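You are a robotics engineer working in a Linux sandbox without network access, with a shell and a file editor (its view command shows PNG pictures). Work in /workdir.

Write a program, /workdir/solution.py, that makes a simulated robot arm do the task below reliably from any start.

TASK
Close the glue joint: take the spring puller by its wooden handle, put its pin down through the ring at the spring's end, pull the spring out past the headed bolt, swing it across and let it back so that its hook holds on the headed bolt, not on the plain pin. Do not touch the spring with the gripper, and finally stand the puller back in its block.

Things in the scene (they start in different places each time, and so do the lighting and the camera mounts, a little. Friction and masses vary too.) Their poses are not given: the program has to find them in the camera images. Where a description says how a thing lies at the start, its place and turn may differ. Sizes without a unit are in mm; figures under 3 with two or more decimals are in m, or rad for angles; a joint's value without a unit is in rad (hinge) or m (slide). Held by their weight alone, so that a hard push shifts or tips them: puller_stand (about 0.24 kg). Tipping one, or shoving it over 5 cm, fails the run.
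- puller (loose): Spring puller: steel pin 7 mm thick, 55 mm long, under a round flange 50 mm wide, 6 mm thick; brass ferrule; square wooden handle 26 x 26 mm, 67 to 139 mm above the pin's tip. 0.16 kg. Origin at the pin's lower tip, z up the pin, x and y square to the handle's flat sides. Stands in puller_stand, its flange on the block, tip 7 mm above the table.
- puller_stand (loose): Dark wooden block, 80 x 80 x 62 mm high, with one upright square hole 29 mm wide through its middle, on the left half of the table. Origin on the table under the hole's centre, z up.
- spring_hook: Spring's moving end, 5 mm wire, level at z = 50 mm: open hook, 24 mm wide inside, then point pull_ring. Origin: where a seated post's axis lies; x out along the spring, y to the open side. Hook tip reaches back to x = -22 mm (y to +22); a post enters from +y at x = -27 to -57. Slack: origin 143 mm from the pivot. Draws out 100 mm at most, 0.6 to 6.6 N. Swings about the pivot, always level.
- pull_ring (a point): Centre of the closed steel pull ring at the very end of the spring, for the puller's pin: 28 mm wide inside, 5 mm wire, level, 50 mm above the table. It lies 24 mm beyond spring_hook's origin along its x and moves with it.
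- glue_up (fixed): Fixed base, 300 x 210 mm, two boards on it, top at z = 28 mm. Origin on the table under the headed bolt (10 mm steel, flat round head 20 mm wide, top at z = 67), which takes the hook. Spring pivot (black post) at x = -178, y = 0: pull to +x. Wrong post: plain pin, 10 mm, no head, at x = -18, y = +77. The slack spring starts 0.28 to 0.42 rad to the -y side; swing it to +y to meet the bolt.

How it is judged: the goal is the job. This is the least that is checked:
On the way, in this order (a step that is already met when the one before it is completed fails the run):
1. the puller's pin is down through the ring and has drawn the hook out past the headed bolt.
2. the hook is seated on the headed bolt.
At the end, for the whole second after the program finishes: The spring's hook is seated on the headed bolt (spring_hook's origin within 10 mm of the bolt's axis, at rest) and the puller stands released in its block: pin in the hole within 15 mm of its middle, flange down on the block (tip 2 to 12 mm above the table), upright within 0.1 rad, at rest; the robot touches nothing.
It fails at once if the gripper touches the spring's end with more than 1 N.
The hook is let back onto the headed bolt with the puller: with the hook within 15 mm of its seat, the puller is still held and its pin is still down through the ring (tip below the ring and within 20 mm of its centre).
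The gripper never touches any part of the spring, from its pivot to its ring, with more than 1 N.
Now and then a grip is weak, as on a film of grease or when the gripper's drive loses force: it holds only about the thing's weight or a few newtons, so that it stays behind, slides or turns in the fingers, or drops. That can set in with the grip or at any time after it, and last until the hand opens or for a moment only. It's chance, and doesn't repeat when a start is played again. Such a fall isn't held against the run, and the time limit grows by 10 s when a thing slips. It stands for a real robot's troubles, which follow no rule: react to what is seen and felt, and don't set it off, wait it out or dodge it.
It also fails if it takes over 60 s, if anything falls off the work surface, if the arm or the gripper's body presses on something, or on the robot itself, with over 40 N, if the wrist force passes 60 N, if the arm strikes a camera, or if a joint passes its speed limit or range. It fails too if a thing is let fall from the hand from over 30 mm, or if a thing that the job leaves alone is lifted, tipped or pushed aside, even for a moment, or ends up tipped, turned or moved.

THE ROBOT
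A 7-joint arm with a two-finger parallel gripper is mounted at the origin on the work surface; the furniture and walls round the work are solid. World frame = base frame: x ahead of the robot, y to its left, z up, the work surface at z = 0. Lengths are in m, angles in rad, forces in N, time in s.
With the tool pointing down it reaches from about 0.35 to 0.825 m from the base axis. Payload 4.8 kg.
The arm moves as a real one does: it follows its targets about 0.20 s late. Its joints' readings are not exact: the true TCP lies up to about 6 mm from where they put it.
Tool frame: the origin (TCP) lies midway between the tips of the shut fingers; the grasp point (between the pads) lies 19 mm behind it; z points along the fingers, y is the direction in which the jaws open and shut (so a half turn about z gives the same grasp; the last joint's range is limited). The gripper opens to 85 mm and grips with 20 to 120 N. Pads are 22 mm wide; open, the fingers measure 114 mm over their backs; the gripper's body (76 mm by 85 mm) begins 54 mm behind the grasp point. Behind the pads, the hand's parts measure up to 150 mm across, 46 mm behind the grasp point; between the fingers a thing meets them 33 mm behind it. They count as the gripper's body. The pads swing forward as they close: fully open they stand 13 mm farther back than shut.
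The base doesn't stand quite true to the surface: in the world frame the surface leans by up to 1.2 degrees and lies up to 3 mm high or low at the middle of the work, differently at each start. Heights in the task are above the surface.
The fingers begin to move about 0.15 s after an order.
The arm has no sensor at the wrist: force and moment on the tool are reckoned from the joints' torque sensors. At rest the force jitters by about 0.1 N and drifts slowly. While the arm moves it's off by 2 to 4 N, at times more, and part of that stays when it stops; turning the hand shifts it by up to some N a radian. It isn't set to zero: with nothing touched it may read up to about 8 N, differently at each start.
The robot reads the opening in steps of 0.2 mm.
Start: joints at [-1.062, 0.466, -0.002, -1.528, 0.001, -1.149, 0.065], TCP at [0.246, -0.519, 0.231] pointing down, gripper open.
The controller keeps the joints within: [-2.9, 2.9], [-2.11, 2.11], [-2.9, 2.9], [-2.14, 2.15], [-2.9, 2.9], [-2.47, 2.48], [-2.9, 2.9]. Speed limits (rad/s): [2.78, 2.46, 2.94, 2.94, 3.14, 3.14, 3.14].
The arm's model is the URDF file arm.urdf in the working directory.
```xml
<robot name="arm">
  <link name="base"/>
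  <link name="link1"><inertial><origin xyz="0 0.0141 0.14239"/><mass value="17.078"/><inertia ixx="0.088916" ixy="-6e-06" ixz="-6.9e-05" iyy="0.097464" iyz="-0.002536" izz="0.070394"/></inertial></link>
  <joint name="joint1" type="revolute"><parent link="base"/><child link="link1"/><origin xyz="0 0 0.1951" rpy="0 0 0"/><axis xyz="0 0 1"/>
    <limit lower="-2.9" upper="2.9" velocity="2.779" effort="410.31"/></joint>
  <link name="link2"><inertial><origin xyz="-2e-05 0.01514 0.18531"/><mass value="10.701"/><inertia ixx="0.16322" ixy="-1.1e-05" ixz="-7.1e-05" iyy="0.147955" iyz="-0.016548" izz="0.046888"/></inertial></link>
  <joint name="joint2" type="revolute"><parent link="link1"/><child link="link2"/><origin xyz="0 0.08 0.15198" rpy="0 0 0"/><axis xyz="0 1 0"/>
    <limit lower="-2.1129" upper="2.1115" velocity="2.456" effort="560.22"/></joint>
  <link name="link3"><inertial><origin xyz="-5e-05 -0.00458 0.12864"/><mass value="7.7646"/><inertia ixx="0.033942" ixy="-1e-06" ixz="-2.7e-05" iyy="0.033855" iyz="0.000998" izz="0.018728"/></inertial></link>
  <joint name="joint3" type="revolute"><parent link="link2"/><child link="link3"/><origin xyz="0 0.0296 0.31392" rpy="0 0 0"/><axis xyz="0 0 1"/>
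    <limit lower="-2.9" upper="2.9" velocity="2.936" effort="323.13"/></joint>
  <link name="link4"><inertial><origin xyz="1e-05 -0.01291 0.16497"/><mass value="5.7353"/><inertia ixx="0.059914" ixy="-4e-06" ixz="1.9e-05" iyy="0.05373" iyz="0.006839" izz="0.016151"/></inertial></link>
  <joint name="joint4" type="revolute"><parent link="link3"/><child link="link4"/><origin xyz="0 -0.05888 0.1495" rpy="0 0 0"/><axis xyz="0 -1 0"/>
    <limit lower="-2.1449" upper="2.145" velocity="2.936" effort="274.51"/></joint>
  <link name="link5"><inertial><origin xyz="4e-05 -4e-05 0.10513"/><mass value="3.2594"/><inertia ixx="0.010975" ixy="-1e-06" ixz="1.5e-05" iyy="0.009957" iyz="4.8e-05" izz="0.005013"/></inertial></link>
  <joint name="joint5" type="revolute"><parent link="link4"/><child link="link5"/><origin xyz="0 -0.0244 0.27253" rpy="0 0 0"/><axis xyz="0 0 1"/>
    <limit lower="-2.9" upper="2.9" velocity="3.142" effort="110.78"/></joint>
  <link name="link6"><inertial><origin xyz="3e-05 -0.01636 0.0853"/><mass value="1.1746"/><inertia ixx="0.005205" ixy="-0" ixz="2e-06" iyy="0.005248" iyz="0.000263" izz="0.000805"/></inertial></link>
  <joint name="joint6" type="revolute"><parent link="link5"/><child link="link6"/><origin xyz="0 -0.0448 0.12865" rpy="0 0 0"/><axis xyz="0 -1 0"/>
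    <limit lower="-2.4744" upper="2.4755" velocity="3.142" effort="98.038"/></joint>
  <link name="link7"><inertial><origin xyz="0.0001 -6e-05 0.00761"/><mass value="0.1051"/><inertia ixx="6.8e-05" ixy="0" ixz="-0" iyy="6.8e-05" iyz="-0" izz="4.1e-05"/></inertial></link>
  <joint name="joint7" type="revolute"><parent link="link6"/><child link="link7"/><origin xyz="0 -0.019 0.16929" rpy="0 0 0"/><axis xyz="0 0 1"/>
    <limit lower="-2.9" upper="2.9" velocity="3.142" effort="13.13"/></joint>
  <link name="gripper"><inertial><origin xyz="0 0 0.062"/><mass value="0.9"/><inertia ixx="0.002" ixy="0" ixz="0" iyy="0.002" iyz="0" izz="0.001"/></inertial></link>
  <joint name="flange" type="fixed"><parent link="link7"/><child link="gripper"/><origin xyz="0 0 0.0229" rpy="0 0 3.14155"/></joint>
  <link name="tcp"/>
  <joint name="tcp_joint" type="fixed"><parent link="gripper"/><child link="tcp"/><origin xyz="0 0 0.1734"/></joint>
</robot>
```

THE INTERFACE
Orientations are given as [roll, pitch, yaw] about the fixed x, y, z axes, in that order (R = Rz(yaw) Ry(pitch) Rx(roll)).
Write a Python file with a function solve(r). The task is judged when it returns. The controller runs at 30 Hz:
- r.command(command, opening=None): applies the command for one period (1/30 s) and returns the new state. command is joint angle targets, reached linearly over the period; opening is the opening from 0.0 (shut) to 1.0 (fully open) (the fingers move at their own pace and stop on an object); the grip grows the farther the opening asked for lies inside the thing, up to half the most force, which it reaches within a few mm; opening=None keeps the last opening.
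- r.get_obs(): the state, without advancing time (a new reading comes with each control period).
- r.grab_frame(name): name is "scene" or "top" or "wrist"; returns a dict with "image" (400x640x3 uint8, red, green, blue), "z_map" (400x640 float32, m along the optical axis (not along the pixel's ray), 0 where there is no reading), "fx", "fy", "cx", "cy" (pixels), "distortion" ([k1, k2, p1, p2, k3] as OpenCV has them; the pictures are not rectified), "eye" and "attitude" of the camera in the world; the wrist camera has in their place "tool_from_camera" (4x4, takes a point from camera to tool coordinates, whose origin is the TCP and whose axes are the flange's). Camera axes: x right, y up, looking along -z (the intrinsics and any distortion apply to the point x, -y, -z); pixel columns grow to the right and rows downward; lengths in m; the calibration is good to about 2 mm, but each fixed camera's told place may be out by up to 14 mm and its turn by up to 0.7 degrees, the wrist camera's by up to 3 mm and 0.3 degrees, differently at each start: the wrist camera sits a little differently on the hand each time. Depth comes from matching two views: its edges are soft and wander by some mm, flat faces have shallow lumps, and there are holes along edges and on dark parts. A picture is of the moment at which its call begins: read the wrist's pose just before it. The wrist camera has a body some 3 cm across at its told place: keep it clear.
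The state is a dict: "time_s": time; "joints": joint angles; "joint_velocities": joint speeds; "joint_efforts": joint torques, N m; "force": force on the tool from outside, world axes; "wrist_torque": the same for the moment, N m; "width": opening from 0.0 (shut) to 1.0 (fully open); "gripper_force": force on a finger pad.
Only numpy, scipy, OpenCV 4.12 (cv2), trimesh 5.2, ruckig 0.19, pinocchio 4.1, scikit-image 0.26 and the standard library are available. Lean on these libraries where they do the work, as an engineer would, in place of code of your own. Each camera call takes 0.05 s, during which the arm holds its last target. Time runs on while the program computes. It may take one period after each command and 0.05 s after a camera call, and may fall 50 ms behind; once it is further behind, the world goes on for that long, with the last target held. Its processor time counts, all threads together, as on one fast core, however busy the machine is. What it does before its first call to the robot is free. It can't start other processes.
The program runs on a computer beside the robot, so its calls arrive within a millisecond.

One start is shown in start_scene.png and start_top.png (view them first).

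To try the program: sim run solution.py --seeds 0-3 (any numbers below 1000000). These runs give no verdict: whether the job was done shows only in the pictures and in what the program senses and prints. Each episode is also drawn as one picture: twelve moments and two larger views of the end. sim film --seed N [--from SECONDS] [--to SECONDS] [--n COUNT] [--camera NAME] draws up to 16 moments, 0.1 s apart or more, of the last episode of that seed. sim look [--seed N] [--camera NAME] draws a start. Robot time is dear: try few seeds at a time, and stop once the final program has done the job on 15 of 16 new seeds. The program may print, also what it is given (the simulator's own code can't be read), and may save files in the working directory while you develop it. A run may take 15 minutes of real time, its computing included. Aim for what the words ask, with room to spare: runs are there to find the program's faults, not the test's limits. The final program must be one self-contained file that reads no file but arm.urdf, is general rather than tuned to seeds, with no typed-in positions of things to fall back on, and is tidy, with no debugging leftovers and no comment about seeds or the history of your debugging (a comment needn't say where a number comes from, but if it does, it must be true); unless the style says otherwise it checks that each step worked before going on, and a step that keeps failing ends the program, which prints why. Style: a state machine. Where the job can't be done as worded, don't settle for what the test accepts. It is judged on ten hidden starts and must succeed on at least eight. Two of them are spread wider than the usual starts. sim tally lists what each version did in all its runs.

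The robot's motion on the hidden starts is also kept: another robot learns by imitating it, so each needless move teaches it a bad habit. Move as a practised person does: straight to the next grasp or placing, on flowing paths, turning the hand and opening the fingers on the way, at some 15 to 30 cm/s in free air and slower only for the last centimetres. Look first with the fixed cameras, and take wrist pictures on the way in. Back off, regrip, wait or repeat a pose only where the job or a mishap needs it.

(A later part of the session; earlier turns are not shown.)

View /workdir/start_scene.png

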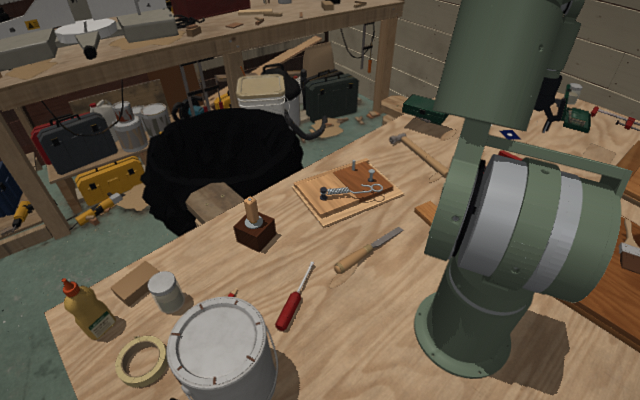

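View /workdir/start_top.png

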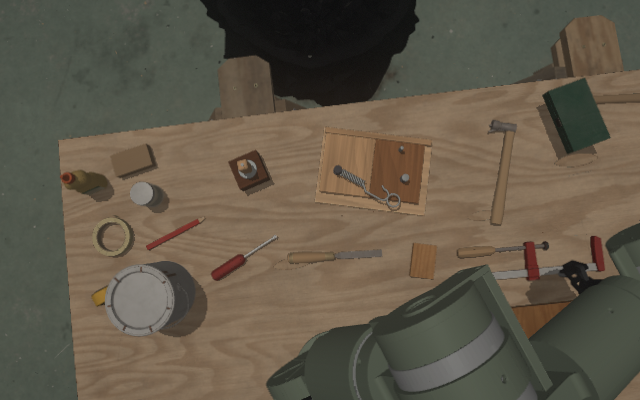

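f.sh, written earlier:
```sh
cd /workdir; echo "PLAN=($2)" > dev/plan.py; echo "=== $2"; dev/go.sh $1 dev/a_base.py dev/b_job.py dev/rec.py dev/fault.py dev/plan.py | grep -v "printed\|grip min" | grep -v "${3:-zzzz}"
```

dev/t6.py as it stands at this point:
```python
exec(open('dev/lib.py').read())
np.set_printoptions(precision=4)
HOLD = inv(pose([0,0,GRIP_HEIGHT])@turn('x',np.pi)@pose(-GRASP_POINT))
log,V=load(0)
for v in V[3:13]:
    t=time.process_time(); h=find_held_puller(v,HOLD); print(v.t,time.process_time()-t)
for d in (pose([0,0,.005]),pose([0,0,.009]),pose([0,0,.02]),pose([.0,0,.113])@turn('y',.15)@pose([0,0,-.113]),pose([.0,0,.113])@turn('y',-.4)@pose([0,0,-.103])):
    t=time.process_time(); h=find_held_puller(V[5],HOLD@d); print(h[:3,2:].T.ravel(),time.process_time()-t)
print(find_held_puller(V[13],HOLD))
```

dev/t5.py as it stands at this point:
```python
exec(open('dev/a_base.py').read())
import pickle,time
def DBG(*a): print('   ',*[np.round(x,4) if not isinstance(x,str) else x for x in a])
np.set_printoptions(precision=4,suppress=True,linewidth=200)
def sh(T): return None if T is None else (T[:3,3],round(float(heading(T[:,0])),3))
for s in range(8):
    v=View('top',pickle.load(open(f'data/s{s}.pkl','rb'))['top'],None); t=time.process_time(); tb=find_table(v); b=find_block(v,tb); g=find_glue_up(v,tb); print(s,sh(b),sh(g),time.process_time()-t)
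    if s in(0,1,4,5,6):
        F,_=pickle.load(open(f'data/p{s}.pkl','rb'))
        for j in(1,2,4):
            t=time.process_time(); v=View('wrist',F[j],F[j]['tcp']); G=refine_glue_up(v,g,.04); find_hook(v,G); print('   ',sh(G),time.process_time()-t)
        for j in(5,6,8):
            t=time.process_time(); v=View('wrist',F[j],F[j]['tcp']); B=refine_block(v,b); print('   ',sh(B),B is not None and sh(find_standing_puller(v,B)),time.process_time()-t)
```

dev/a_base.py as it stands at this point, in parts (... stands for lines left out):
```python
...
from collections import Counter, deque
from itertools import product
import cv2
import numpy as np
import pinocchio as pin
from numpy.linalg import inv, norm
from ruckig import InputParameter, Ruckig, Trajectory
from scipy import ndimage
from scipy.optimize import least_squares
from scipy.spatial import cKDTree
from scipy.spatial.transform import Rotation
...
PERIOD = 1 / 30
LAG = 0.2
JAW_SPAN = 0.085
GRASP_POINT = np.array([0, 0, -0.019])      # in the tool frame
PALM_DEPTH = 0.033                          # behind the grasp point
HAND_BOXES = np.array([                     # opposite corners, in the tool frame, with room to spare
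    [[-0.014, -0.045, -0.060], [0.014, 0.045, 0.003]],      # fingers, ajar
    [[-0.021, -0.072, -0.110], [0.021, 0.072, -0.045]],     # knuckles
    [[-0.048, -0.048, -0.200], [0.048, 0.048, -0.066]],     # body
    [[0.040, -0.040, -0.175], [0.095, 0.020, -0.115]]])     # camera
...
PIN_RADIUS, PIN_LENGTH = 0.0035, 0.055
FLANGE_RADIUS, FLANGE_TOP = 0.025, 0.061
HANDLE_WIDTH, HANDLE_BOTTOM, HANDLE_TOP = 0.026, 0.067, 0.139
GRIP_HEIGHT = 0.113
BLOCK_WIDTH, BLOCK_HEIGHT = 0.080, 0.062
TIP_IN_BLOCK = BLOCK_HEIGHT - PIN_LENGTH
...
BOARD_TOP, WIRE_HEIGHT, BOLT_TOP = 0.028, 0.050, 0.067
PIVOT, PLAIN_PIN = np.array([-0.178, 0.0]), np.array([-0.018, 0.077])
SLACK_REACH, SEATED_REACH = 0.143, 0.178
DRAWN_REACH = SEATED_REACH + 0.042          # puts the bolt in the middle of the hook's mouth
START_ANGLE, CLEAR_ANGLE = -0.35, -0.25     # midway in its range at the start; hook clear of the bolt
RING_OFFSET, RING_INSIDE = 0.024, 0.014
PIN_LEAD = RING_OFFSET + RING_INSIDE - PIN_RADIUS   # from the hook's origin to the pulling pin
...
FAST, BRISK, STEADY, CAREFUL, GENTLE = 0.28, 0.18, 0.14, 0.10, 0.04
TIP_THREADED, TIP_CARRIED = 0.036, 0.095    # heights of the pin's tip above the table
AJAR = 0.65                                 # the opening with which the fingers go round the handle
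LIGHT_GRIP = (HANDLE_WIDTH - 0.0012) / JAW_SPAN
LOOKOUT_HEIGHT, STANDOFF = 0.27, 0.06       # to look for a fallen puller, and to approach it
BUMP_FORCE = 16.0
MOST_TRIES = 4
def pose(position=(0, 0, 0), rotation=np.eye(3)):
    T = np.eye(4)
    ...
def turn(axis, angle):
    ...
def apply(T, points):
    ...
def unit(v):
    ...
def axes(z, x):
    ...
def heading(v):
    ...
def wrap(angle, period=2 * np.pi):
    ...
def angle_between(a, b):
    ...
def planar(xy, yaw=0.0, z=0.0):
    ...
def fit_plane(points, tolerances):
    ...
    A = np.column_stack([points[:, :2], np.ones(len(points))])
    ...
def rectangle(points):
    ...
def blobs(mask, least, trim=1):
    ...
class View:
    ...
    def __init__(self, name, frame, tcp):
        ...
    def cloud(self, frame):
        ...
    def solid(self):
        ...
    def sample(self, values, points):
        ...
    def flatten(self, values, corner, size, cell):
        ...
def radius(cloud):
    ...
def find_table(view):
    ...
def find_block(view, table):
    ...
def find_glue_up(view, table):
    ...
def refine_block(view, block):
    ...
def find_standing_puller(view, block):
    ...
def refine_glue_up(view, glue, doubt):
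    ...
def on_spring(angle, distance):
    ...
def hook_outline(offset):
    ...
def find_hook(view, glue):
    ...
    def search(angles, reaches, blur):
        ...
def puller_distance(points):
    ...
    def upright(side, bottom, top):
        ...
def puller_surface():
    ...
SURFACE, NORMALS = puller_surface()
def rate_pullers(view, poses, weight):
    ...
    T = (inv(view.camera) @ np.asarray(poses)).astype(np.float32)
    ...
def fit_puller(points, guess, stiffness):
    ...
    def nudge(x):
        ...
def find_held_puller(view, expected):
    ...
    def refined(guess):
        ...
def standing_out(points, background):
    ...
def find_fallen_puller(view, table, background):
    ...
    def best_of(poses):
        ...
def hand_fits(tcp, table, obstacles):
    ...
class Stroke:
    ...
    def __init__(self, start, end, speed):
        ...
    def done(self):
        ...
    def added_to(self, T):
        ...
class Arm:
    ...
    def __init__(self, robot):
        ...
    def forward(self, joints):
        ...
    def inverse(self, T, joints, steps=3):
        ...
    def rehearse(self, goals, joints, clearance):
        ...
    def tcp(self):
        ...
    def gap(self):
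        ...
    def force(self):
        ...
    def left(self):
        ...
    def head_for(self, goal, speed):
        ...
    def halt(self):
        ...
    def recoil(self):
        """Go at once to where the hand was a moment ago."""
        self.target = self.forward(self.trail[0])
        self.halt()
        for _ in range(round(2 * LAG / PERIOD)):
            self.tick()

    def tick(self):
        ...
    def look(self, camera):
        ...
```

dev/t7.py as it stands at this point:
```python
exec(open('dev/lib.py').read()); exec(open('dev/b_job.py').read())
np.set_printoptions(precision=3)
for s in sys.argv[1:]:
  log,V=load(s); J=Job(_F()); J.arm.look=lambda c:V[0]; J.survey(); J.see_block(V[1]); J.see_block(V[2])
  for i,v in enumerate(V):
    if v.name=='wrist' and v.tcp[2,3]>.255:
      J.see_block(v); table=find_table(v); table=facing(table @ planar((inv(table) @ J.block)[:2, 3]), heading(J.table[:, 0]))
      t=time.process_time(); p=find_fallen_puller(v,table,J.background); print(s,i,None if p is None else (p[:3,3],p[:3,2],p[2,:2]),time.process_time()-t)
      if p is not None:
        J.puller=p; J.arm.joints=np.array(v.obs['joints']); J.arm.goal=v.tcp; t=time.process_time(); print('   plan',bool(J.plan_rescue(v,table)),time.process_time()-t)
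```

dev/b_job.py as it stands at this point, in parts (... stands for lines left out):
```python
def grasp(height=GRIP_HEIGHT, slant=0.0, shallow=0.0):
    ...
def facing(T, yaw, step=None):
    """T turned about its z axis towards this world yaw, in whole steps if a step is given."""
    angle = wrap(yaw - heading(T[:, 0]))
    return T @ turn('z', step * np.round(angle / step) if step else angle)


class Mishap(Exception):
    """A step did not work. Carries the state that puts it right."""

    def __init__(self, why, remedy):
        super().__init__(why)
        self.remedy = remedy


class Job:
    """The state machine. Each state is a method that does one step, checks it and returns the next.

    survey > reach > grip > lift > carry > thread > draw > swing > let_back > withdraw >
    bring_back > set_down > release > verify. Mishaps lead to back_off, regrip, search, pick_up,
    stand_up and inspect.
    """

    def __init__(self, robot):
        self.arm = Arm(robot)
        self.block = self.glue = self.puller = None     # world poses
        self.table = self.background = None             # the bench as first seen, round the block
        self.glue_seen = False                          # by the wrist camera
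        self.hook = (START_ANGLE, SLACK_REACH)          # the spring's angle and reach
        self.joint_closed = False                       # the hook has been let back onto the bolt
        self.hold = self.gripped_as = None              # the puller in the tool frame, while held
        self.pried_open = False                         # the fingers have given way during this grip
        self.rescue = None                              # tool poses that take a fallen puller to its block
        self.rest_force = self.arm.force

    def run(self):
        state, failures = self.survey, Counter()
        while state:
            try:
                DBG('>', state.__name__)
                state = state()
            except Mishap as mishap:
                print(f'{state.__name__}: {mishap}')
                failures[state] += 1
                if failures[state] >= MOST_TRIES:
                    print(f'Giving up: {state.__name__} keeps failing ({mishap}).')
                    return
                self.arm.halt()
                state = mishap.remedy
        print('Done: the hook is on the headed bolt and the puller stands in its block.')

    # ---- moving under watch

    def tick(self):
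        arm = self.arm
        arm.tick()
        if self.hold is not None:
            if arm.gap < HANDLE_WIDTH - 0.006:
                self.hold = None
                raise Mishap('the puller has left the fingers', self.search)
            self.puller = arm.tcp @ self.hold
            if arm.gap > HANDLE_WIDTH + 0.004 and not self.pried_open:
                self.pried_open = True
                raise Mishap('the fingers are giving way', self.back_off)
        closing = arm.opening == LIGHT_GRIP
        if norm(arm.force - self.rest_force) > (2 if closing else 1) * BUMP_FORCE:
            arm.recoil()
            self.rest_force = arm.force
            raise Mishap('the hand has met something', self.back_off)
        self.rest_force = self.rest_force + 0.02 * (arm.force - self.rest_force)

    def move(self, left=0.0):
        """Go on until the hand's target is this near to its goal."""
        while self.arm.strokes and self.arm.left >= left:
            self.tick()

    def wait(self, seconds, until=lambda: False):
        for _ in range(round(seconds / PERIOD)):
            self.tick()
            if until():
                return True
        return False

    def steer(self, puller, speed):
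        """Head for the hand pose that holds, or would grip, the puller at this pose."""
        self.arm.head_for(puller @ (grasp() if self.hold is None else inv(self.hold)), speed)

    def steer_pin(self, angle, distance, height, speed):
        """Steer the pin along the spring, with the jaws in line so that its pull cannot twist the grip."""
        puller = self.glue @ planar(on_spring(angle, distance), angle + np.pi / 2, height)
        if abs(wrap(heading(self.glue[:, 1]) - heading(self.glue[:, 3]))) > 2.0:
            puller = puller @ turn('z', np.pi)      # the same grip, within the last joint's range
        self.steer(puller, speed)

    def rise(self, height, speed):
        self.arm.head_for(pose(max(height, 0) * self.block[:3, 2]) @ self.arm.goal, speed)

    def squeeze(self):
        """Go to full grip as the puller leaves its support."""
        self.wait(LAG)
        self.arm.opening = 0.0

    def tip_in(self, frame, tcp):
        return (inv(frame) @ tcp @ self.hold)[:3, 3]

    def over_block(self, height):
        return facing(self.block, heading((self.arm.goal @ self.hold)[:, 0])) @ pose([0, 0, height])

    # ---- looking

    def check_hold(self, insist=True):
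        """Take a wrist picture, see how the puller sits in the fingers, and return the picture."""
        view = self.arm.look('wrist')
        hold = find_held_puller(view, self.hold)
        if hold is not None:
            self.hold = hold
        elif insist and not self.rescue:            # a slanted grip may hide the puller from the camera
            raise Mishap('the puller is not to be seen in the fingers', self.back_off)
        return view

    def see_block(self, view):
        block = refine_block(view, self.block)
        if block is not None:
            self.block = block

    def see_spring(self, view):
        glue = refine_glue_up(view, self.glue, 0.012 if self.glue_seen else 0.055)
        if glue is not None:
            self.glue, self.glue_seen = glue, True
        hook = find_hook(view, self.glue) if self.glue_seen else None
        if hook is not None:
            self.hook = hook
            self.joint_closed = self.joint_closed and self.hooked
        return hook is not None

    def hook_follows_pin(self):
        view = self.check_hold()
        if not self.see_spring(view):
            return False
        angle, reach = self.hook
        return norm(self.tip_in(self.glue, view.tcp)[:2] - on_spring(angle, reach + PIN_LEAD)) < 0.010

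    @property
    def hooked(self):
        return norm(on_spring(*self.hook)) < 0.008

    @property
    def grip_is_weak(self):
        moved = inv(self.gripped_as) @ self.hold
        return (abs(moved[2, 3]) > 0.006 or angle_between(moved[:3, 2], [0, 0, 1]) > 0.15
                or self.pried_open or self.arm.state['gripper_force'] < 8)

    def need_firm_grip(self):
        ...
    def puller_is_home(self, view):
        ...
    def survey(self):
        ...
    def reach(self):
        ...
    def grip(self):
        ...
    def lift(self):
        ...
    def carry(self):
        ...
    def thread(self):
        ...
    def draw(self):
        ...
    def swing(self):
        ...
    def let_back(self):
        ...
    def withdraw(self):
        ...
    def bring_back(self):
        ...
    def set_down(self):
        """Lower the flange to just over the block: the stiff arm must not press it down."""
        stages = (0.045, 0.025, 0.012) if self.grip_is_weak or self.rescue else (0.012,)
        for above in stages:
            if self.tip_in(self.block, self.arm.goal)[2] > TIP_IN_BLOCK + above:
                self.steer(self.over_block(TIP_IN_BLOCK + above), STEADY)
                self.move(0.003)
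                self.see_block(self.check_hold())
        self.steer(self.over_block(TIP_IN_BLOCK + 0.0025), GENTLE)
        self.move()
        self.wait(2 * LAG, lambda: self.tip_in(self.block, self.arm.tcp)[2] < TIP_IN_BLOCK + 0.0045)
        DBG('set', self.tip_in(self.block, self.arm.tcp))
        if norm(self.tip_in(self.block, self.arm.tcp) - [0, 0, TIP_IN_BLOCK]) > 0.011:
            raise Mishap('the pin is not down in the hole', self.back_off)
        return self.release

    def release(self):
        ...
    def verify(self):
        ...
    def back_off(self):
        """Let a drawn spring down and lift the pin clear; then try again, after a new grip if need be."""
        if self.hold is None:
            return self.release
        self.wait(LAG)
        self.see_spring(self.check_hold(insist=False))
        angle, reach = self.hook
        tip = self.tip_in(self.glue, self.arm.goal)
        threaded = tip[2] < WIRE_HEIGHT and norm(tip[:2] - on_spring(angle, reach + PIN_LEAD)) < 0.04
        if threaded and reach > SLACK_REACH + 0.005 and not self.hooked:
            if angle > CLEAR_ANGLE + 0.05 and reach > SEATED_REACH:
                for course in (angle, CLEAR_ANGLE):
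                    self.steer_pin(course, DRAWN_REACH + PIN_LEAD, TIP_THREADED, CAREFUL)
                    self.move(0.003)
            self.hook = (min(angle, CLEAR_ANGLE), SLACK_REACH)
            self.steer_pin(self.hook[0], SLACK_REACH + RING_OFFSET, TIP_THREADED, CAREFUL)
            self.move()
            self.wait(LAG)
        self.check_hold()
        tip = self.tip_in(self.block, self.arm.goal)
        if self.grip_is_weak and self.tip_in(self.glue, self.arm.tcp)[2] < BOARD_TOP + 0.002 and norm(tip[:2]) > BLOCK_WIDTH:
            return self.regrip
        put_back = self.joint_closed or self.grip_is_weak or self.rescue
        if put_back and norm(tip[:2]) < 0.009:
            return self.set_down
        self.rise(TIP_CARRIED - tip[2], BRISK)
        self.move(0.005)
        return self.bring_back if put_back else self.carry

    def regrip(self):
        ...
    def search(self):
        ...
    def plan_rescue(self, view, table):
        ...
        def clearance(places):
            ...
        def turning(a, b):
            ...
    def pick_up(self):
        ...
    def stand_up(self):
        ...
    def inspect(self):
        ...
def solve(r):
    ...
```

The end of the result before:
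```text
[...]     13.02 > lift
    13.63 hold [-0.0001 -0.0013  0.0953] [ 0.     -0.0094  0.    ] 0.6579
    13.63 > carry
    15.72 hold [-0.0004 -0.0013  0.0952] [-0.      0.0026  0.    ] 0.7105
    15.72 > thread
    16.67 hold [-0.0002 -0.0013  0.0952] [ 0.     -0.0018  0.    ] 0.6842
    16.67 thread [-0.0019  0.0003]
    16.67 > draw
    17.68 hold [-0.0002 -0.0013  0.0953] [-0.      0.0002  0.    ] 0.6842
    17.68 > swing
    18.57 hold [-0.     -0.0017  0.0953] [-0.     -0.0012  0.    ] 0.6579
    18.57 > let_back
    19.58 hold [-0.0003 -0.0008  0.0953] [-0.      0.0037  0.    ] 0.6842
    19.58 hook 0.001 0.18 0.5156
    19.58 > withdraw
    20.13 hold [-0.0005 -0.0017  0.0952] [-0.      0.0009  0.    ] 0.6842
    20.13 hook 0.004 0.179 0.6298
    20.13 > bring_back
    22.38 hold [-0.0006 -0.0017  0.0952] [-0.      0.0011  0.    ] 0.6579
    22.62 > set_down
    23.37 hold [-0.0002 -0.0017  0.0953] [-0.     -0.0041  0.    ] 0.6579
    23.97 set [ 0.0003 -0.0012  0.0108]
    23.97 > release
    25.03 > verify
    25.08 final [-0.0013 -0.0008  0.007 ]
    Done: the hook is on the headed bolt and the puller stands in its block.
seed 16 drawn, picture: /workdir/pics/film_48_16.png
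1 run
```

```bash
cd /workdir; grep -B2 -A60 "10.58 > withdraw" dev/all.txt | grep hold | tail -16;python -c "
exec(open('dev/lib.py').read()); trace(14,22.5,23.3,2); trace(16,6.3,7.2,1)
log,V=load(14); sheet(14,[i for i,v in enumerate(V) if 11<v.t<24])"
```

View /workdir/pics/h.png

```text
    11.48 hold [-0.0011 -0.0007  0.1241] [-0.     0.004  0.   ] -0.9231
    11.48 hold [-0.161  -0.0007  0.077 ] [0. 1. 0.] -0.2
    11.73 hold [-0.0027 -0.0007  0.1219] [-0.      0.0137  0.    ] -0.8684
    11.73 hold [-0.1621 -0.0007  0.0742] [0.     0.9853 0.    ] -0.05
    11.83 hold [ 0.0045 -0.0007  0.1171] [ 0.     -0.0116  0.    ] -0.5385
    11.83 hold [-0.0322 -0.0007  0.102 ] [0.     0.2774 0.    ] -0.15
    21.06 hold [0.1028 0.     0.0292] [ 0.     -0.0063  0.    ] 0.5833
    21.74 hold [0.1027 0.     0.0289] [ 0.      0.0016 -0.    ] 0.5
    22.16 hold [0.1029 0.     0.0288] [0.     0.0011 0.    ] 0.5417
    22.57 hold [0.103  0.     0.0292] [ 0.     -0.0013  0.    ] 0.5
    23.66 hold [0.103  0.     0.0289] [0.     0.0013 0.    ] 0.4167
    23.71 hold [0.103  0.     0.0286] [-0.      0.0026 -0.    ] 0.5217
    24.93 hold [0.1029 0.     0.0287] [ 0.     -0.0003  0.    ] 0.4783
    24.98 hold [0.1029 0.     0.029 ] [-0.     -0.0037 -0.    ] 0.4583
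    26.16 hold [0.1031 0.     0.0286] [0.     0.0054 0.    ] 0.5217
    26.21 hold [0.1029 0.     0.0289] [ 0.     -0.0035  0.    ] 0.4167
22.52 [399.6 252.2 128.2] [-8.4 -1.8 -9.4] F [ 1.5  1.2 -0.9] M [ 2.8 -9.2 -0.9] w 24.7 g 60.7 o 0.00
22.64 [396.6 250.9 123.2] [-5.5 -0.5 -5.5] F [ 2.6  0.3 -1.7] M [ 2.8 -8.6 -2.5] w 24.7 g 60.7 o 0.00
22.71 [393.9 250.4 121.1] [-2.8  0.  -5.7] F [ 2.6  1.9 -1.6] M [ 2.1 -8.4 -2.6] w 24.7 g 60.7 o 0.00
22.77 [392.4 250.2 119.3] [-1.2  0.3 -6.6] F [ 2.   2.4 -1.2] M [ 2.3 -8.5 -2.1] w 24.7 g 60.7 o 0.00
22.84 [391.7 250.2 117.4] [-0.4  0.3 -7.1] F [ 1.9  1.9 -0.3] M [ 3.4 -8.8 -1.8] w 24.7 g 60.7 o 0.00
22.91 [390.8 249.9 115.1] [ 0.5  0.6 -5.8] F [ 1.8  1.2 -1.5] M [ 2.4 -8.7 -1.5] w 24.7 g 60.7 o 0.00
22.98 [389.8 249.4 112.7] [ 1.5  1.  -3.4] F [ 1.   1.2 -0.6] M [ 3.5 -9.3 -0.7] w 24.7 g 60.7 o 0.00
23.04 [388.8 249.  111.6] [2.9 1.2 5.8] F [14.1  5.8 61. ] M [-16.5  79.2  -4.7] w 24.7 g 64.9 o 0.00
23.11 [388.7 249.  111.6] [3.  1.2 5.8] F [ 8.1  3.  55.4] M [-17.4  74.8  -1.8] w 24.7 g 64.0 o 0.00
23.18 [388.9 249.  111.7] [2.8 1.1 5.7] F [ 3.5  1.  30.6] M [-7.4 38.4 -0.8] w 24.7 g 62.4 o 0.00
23.24 [388.7 249.  111.8] [3.  1.2 5.6] F [ 4.6  1.8 12.4] M [-0.5  9.6 -2.3] w 24.7 g 61.7 o 0.00
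6.30 [503.5 344.6 188.8] [ -5.3 -51.5   1.8] F [ 2.   4.1 -1.3] M [ 6.7 -3.9  1.5] w 25.6 g 21.6 o 0.00
6.33 [501.8 336.8 188.2] [ -4.7 -52.9   2.6] F [3.8 2.9 1. ] M [ 1.3 -7.1  4.7] w 25.6 g 21.6 o 0.31
6.37 [500.2 328.3 188. ] [ -4.1 -53.7   3.1] F [ 2.8  1.8 -0.9] M [ 1.9 -5.7  3.6] w 25.6 g 21.6 o 0.31
6.40 [499.  319.4 188.2] [ -3.9 -54.1   3. ] F [ 1.9  4.  -1.8] M [ 8.3 -4.2  1.6] w 25.6 g 21.6 o 0.00
6.43 [498.1 310.5 188.8] [ -4.1 -54.4   2.7] F [ 3.9  2.9 -0.6] M [ 4.9 -8.1  4.5] w 25.6 g 21.6 o 0.00
6.47 [497.4 301.5 189.6] [ -4.4 -54.6   2. ] F [3.8 3.8 1.5] M [ 5.9 -7.2  3.7] w 26.3 g 0.0 o 0.00
6.50 [496.7 292.4 190.6] [ -4.8 -54.8   1.3] F [6.7 3.5 1. ] M [  6.1 -13.5   7.6] w 26.6 g 0.0 o 0.00
6.53 [496.1 283.3 191.5] [ -5.2 -55.    0.6] F [  6.3   5.7 -18.7] M [ 10.6 -11.5   4.3] w 25.2 g 15.4 o 0.00
6.57 [495.3 274.1 192.3] [ 2.5  1.6 -1.9] F [ 3.2  5.2 -0.3] M [10.9 -6.6  1.7] w 24.2 g 62.5 o 0.00
6.60 [494.5 264.9 193. ] [ 5.7 58.7 -4.8] F [ 2.2  1.  -0.9] M [ 2.2 -4.4  2.2] w 24.2 g 62.5 o 0.00
6.63 [493.6 256.8 193.8] [ 6.6 71.5 -5.8] F [ 3.9 -2.6 -3.1] M [ 1.7 -9.5  5. ] w 24.2 g 62.5 o 0.00
6.67 [493.9 254.4 195.3] [ 6.3 73.9 -7.3] F [ 4.6 -6.1  0.2] M [-4.5 -8.5  4.4] w 24.2 g 62.6 o 0.00
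6.70 [494.6 259.3 196.6] [ 5.6 69.  -8.7] F [ 4.7 -5.3 -2.7] M [ -3.3 -11.1   7.4] w 24.2 g 62.5 o 0.00
6.73 [495.8 269.4 198.1] [  4.4  58.9 -10.1] F [ 2.5 -2.   0.2] M [-2.1 -6.   4.3] w 24.2 g 62.6 o 0.00
6.77 [497.7 282.6 198.9] [  2.5  45.7 -10.9] F [3.5 0.6 1. ] M [ 0.4 -6.7  4.1] w 24.2 g 62.5 o 0.00
6.80 [499.3 296.4 198.5] [  0.8  31.9 -10.5] F [4.3 3.2 1.8] M [ 1.7 -7.3  4.5] w 24.6 g 49.3 o 0.00
6.83 [500.1 308.2 196.7] [ 0.1 20.1 -8.7] F [3.2 4.6 0.4] M [ 5.  -5.7  3.1] w 25.2 g 21.2 o 0.00
6.87 [499.9 316.6 193.9] [ 0.3 11.7 -5.9] F [3.3 5.3 0.8] M [ 5.3 -5.8  3.4] w 25.4 g 15.2 o 0.00
6.90 [499.3 321.5 190.5] [ 0.9  6.8 -2.5] F [4.8 4.7 1.2] M [ 3.8 -9.1  5.9] w 25.4 g 13.5 o 0.00
6.93 [498.5 323.7 187.1] [1.7 4.6 0.8] F [3.9 2.4 4.4] M [-0.8 -7.2  4.3] w 25.4 g 13.7 o 0.00
6.97 [497.5 324.9 184.3] [2.7 3.4 3.7] F [5.  2.5 4.2] M [-1.4 -9.7  5.7] w 25.6 g 13.1 o 0.00
7.00 [496.7 325.5 182.4] [3.5 2.8 5.6] F [ 0.7 -0.7 33.8] M [-4.2 -4.   5.9] w 24.6 g 58.6 o 0.00
7.03 [496.5 325.7 181.9] [  3.6 -17.5  14.8] F [ 3.4  0.3 35.6] M [-4.1 -7.5  5.9] w 24.6 g 60.9 o 0.00
7.07 [496.7 325.9 182.1] [  3.4 -17.7  14.6] F [4.4 1.8 5.6] M [ 0.5 -9.3  5.7] w 24.4 g 58.6 o 0.00
7.10 [497.1 325.2 182.5] [  3.  -17.   14.2] F [ 3.9  3.3 -1.7] M [ 4.1 -9.6  6.3] w 24.4 g 59.0 o 0.00
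7.13 [498.4 323.1 183.8] [  1.7 -14.9  12.9] F [ 5.8  2.1 -1.2] M [  2.8 -11.    6.6] w 24.4 g 59.0 o 0.00
7.17 [499.3 320.4 185.8] [  0.8 -12.2  10.9] F [ 5.3  2.9 -1.4] M [  5.1 -10.2   5.6] w 24.4 g 59.0 o 0.00
7.20 [499.6 317.5 188.1] [ 0.4 -9.3  8.6] F [ 3.5  2.4 -1.3] M [ 5.1 -7.1  3.9] w 24.4 g 59.0 o 0.00
```

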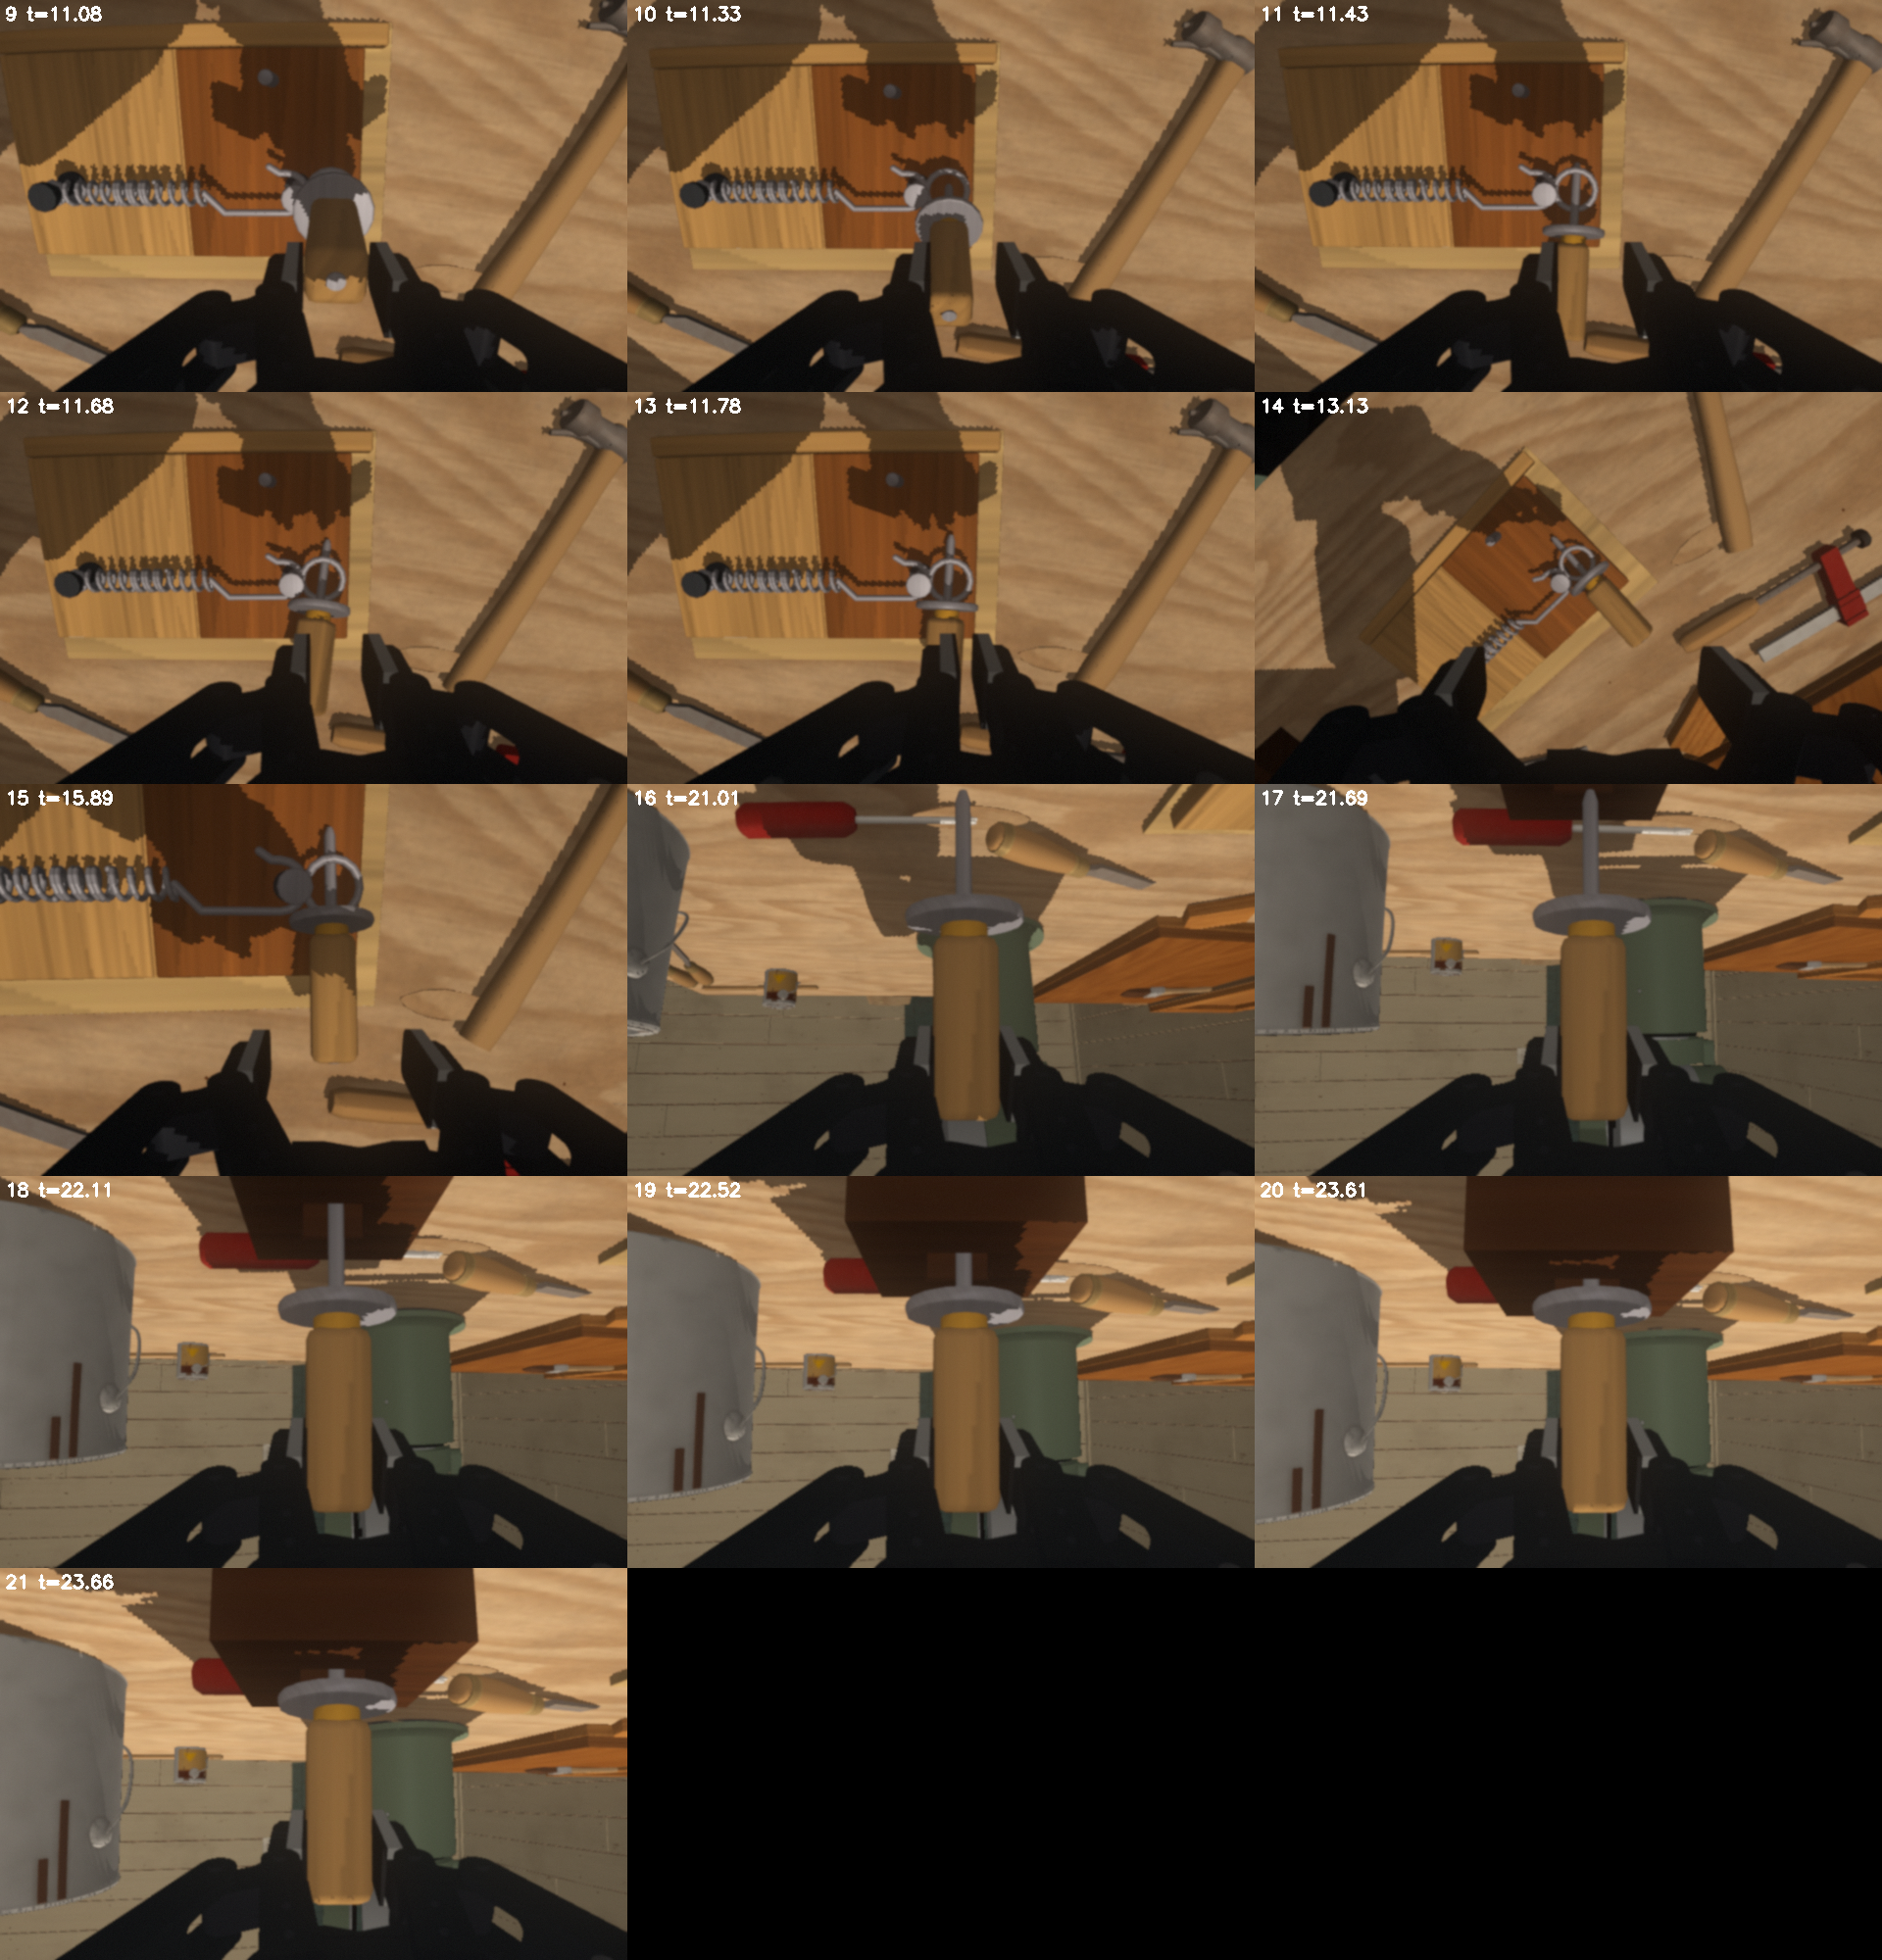

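```bash
cd /workdir; python - <<'E'
def rep(s,a,b):
    assert s.count(a)==1,(a,s.count(a)); return s.replace(a,b)
s=open('dev/a_base.py').read()
s=rep(s,'''        """Go at once to where the hand was a moment ago."""
        self.target = self.forward(self.trail[0])
''','''        """Draw back at once, a few mm the way the hand came."""
        back = (self.forward(self.trail[0]) - self.tcp)[:3, 3] + [0, 0, 0.001]
        self.target = pose(0.005 * unit(back)) @ self.tcp
''')
open('dev/a_base.py','w').write(s)
s=open('dev/b_job.py').read()
s=rep(s,"['gripper_force'] < 8","['gripper_force'] < 6")
s=rep(s,"""        stages = (0.045, 0.025, 0.012) if self.grip_is_weak or self.rescue else (0.012,)
""","""        *stages, gap = (0.045, 0.028, 0.016, 0.007) if self.grip_is_weak or self.rescue else (0.012, 0.0025)
""")
s=rep(s,"TIP_IN_BLOCK + 0.0025), GENTLE","TIP_IN_BLOCK + gap), GENTLE")
s=rep(s,"TIP_IN_BLOCK + 0.0045)","TIP_IN_BLOCK + gap + 0.002)")
s=rep(s,"if norm(self.tip_in(self.block, self.arm.tcp) - [0, 0, TIP_IN_BLOCK]) > 0.011:","if not self.pin_is_home:")
s=rep(s,"""    @property
    def grip_is_weak""","""    @property
    def pin_is_home(self):
        tip = self.tip_in(self.block, self.arm.tcp)
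        return norm(tip[:2]) < 0.011 and tip[2] < TIP_IN_BLOCK + 0.013

    @property
    def grip_is_weak""")
a=s.index("        tip = self.tip_in(self.block, self.arm.goal)\n        if self.grip_is_weak and"); b=s.index("        self.rise(TIP_CARRIED - tip[2]")
s=s[:a]+"""        tip = self.tip_in(self.block, self.arm.goal)
        grounded = self.tip_in(self.glue, self.arm.tcp)[2] < BOARD_TOP + 0.002 and norm(tip[:2]) > BLOCK_WIDTH
        if grounded and self.grip_is_weak:
            return self.regrip
        put_back = self.joint_closed or self.grip_is_weak or self.rescue
        if put_back and norm(tip[:2]) < 0.009:
            return self.release if self.pin_is_home else self.set_down
"""+s[b:]
open('dev/b_job.py','w').write(s)
E
X="hold \[\|hook -\?0"; dev/f.sh 14 "'withdraw',0.0,0.5,28" "$X"; dev/f.sh 13 "'let_back',0.6,0.25,29" "hook -";  dev/f.sh 17 "'carry',1.0,0.25,40" "$X"; dev/f.sh 11 "'bring_back',0.3,0.25,40" "$X"
```

```text
=== 'withdraw',0.0,0.5,28
seed 14: stopped at 24.54 s: the force at the wrist passed 60 N (24.54 s, 2.28 s of it while the program computed)
  peaks (forces smoothed over 0.04 s; joint_speed as a share of its limit): {'wrist_N': 62.45, 'joint_speed': 0.62}
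    10.62 > withdraw
    withdraw: the grip is weak
    11.22 > back_off
    back_off: the puller is not to be seen in the fingers
    11.52 > back_off
    back_off: the puller has left the fingers
    11.55 > search
    13.38 fallen 0.7317
    13.38 found [ 0.5181 -0.2531  0.0373] [-0.928  -0.1797  0.3265] [-0.8853  0.331 ]
    15.10 plan [-0.0689 -0.3647 -0.9286] [ 0.9544  0.2468 -0.1678] [-0.9526 -0.2386 -0.1889] [0.0187 0.     0.0847] 1
    15.10 > pick_up
    16.82 closer 1.0 [-0.003  0.003  0.   ] [-0.0026  0.0022  0.0002]
    18.05 > grip
    18.48 > stand_up
    21.88 > bring_back
    22.07 > set_down
    23.75 set [0.001  0.0006 0.0157]
    23.75 > release
    24.48 > search
seed 14 drawn, picture: /workdir/pics/film_49_14.png
1 run
=== 'let_back',0.6,0.25,29
seed 13: ran (30.45 s, 0.97 s of it while the program computed)
  peaks (forces smoothed over 0.04 s; joint_speed as a share of its limit): {'wrist_N': 6.98, 'joint_speed': 0.67}
     9.10 > let_back
    10.15 hold [0.0041 0.0003 0.0999] [-0.     -0.0299  0.    ] 0.3333
    10.15 hold [0.0024 0.0003 0.1057] [-0.     -0.0113  0.    ] 0.6316
    10.20 hook 0.004 0.18 0.5049
    let_back: the grip is weak
    10.20 > back_off
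    10.45 hold [0.0016 0.0003 0.1058] [-0.      0.0028  0.    ] 0.6842
    10.45 hook 0.007 0.18 0.4843
    10.50 hold [0.0023 0.0022 0.1058] [-0.     -0.0044 -0.    ] 0.6316
    10.50 > regrip
    11.00 > grip
    grip: no grip on the flats of the handle
    12.07 > release
    13.13 > verify
    verify: the puller does not stand in the middle of its block
    13.18 > search
    14.23 hook 0.004 0.1775 0.6884
    14.72 fallen 0.9565
    14.72 found [ 0.5374 -0.0791  0.0347] [-0.8724 -0.337   0.354 ] [-0.935  -0.0218]
    15.15 plan [ 0.143   0.0768 -0.9867] [-0.9248 -0.3447 -0.1609] [-0.081  -0.8605 -0.503 ] [0.0165 0.     0.1035] 1
    15.15 > pick_up
    18.07 closer 0.7317 [-0.0045  0.      0.    ] [-0.0051 -0.0007  0.0007]
    19.30 > grip
    19.73 > stand_up
    22.53 > bring_back
    22.62 hold [-0.0967  0.      0.0402] [-0.     -0.0021  0.    ] 0.425
    22.72 > set_down
    23.27 hold [-0.0967  0.      0.0405] [-0.     -0.0019 -0.    ] 0.4
    23.65 hold [-0.097   0.      0.0398] [-0.      0.0072  0.    ] 0.425
    23.97 hold [-0.097  0.     0.04 ] [-0.     -0.0026  0.    ] 0.425
    24.43 set [-0.0001  0.0001  0.0154]
    24.43 > release
    25.17 > search
    27.92 final [-0.0047  0.0047  0.007 ]
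    27.92 > inspect
    Done: the hook is on the headed bolt and the puller stands in its block.
seed 13 drawn, picture: /workdir/pics/film_50_13.png
1 run
=== 'carry',1.0,0.25,40
seed 17: ran (34.88 s, 0.64 s of it while the program computed)
  peaks (forces smoothed over 0.04 s; joint_speed as a share of its limit): {'wrist_N': 5.61, 'joint_speed': 0.69}
     4.90 > carry
    carry: the fingers are giving way
     6.10 > back_off
    back_off: the puller is not to be seen in the fingers
     6.46 > back_off
    back_off: the puller has left the fingers
     6.49 > search
     8.03 fallen 0.6146
     8.03 found [ 0.3259 -0.1467  0.026 ] [ 0.7503 -0.6496 -0.1228] [-0.9904 -0.0636]
     8.12 plan [-0.4918  0.3523 -0.7963] [ 0.5824 -0.5467 -0.6016] [ 0.0463 -0.8561 -0.5147] [ 0.0043 -0.      0.0975] 0
     8.12 > pick_up
    10.34 closer 0.7619 [-0.004 -0.006 -0.004] [-0.0043 -0.0054 -0.0037]
    11.64 > grip
    12.07 > stand_up
    15.21 > bring_back
    15.39 > set_down
    17.11 set [-0.0005  0.0006  0.0151]
    17.11 > release
    17.84 > search
    20.52 > reach
    21.93 > grip
    22.36 > lift
    22.98 > carry
    24.43 > thread
    25.38 thread [-0.002  0.   ]
    25.38 > draw
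    26.39 > swing
    27.44 > let_back
    28.49 > withdraw
    29.04 > bring_back
    30.99 > set_down
    32.31 set [-0.0003 -0.0006  0.0108]
    32.31 > release
    33.38 > verify
    33.42 final [-0.0022  0.0006  0.007 ]
    Done: the hook is on the headed bolt and the puller stands in its block.
seed 17 drawn, picture: /workdir/pics/film_51_17.png
1 run
=== 'bring_back',0.3,0.25,40
seed 11: ran (36.87 s, 2.65 s of it while the program computed)
  peaks (forces smoothed over 0.04 s; joint_speed as a share of its limit): {'wrist_N': 5.65, 'joint_speed': 0.7}
    11.27 > bring_back
    bring_back: the fingers are giving way
    11.77 > back_off
    back_off: the puller is not to be seen in the fingers
    12.12 > back_off
    back_off: the puller has left the fingers
    12.16 > search
    13.73 fallen 0.2971
    16.34 fallen 0.2326
    18.38 fallen 0.2267
    20.38 fallen -0.015
    22.37 fallen 1.0
    22.37 found [0.2802 0.0221 0.0248] [ 0.5081  0.8502 -0.1377] [-0.9904 -0.0081]
    22.47 plan [-0.3091 -0.5311 -0.7889] [ 0.4082  0.6751 -0.6144] [-0.3219  0.7989 -0.5081] [0.0043 0.     0.1105] 0
    22.47 > pick_up
    24.58 closer 0.8293 [-0.003 -0.001 -0.002] [-0.003  -0.001  -0.0014]
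    25.88 > grip
    26.32 > stand_up
    29.15 > bring_back
    29.33 > set_down
    31.05 set [ 0.     -0.      0.0153]
    31.05 > release
    31.78 > search
    34.03 final [-0.0022  0.0002  0.007 ]
    34.03 > inspect
    Done: the hook is on the headed bolt and the puller stands in its block.
seed 11 drawn, picture: /workdir/pics/film_52_11.png
1 run
```

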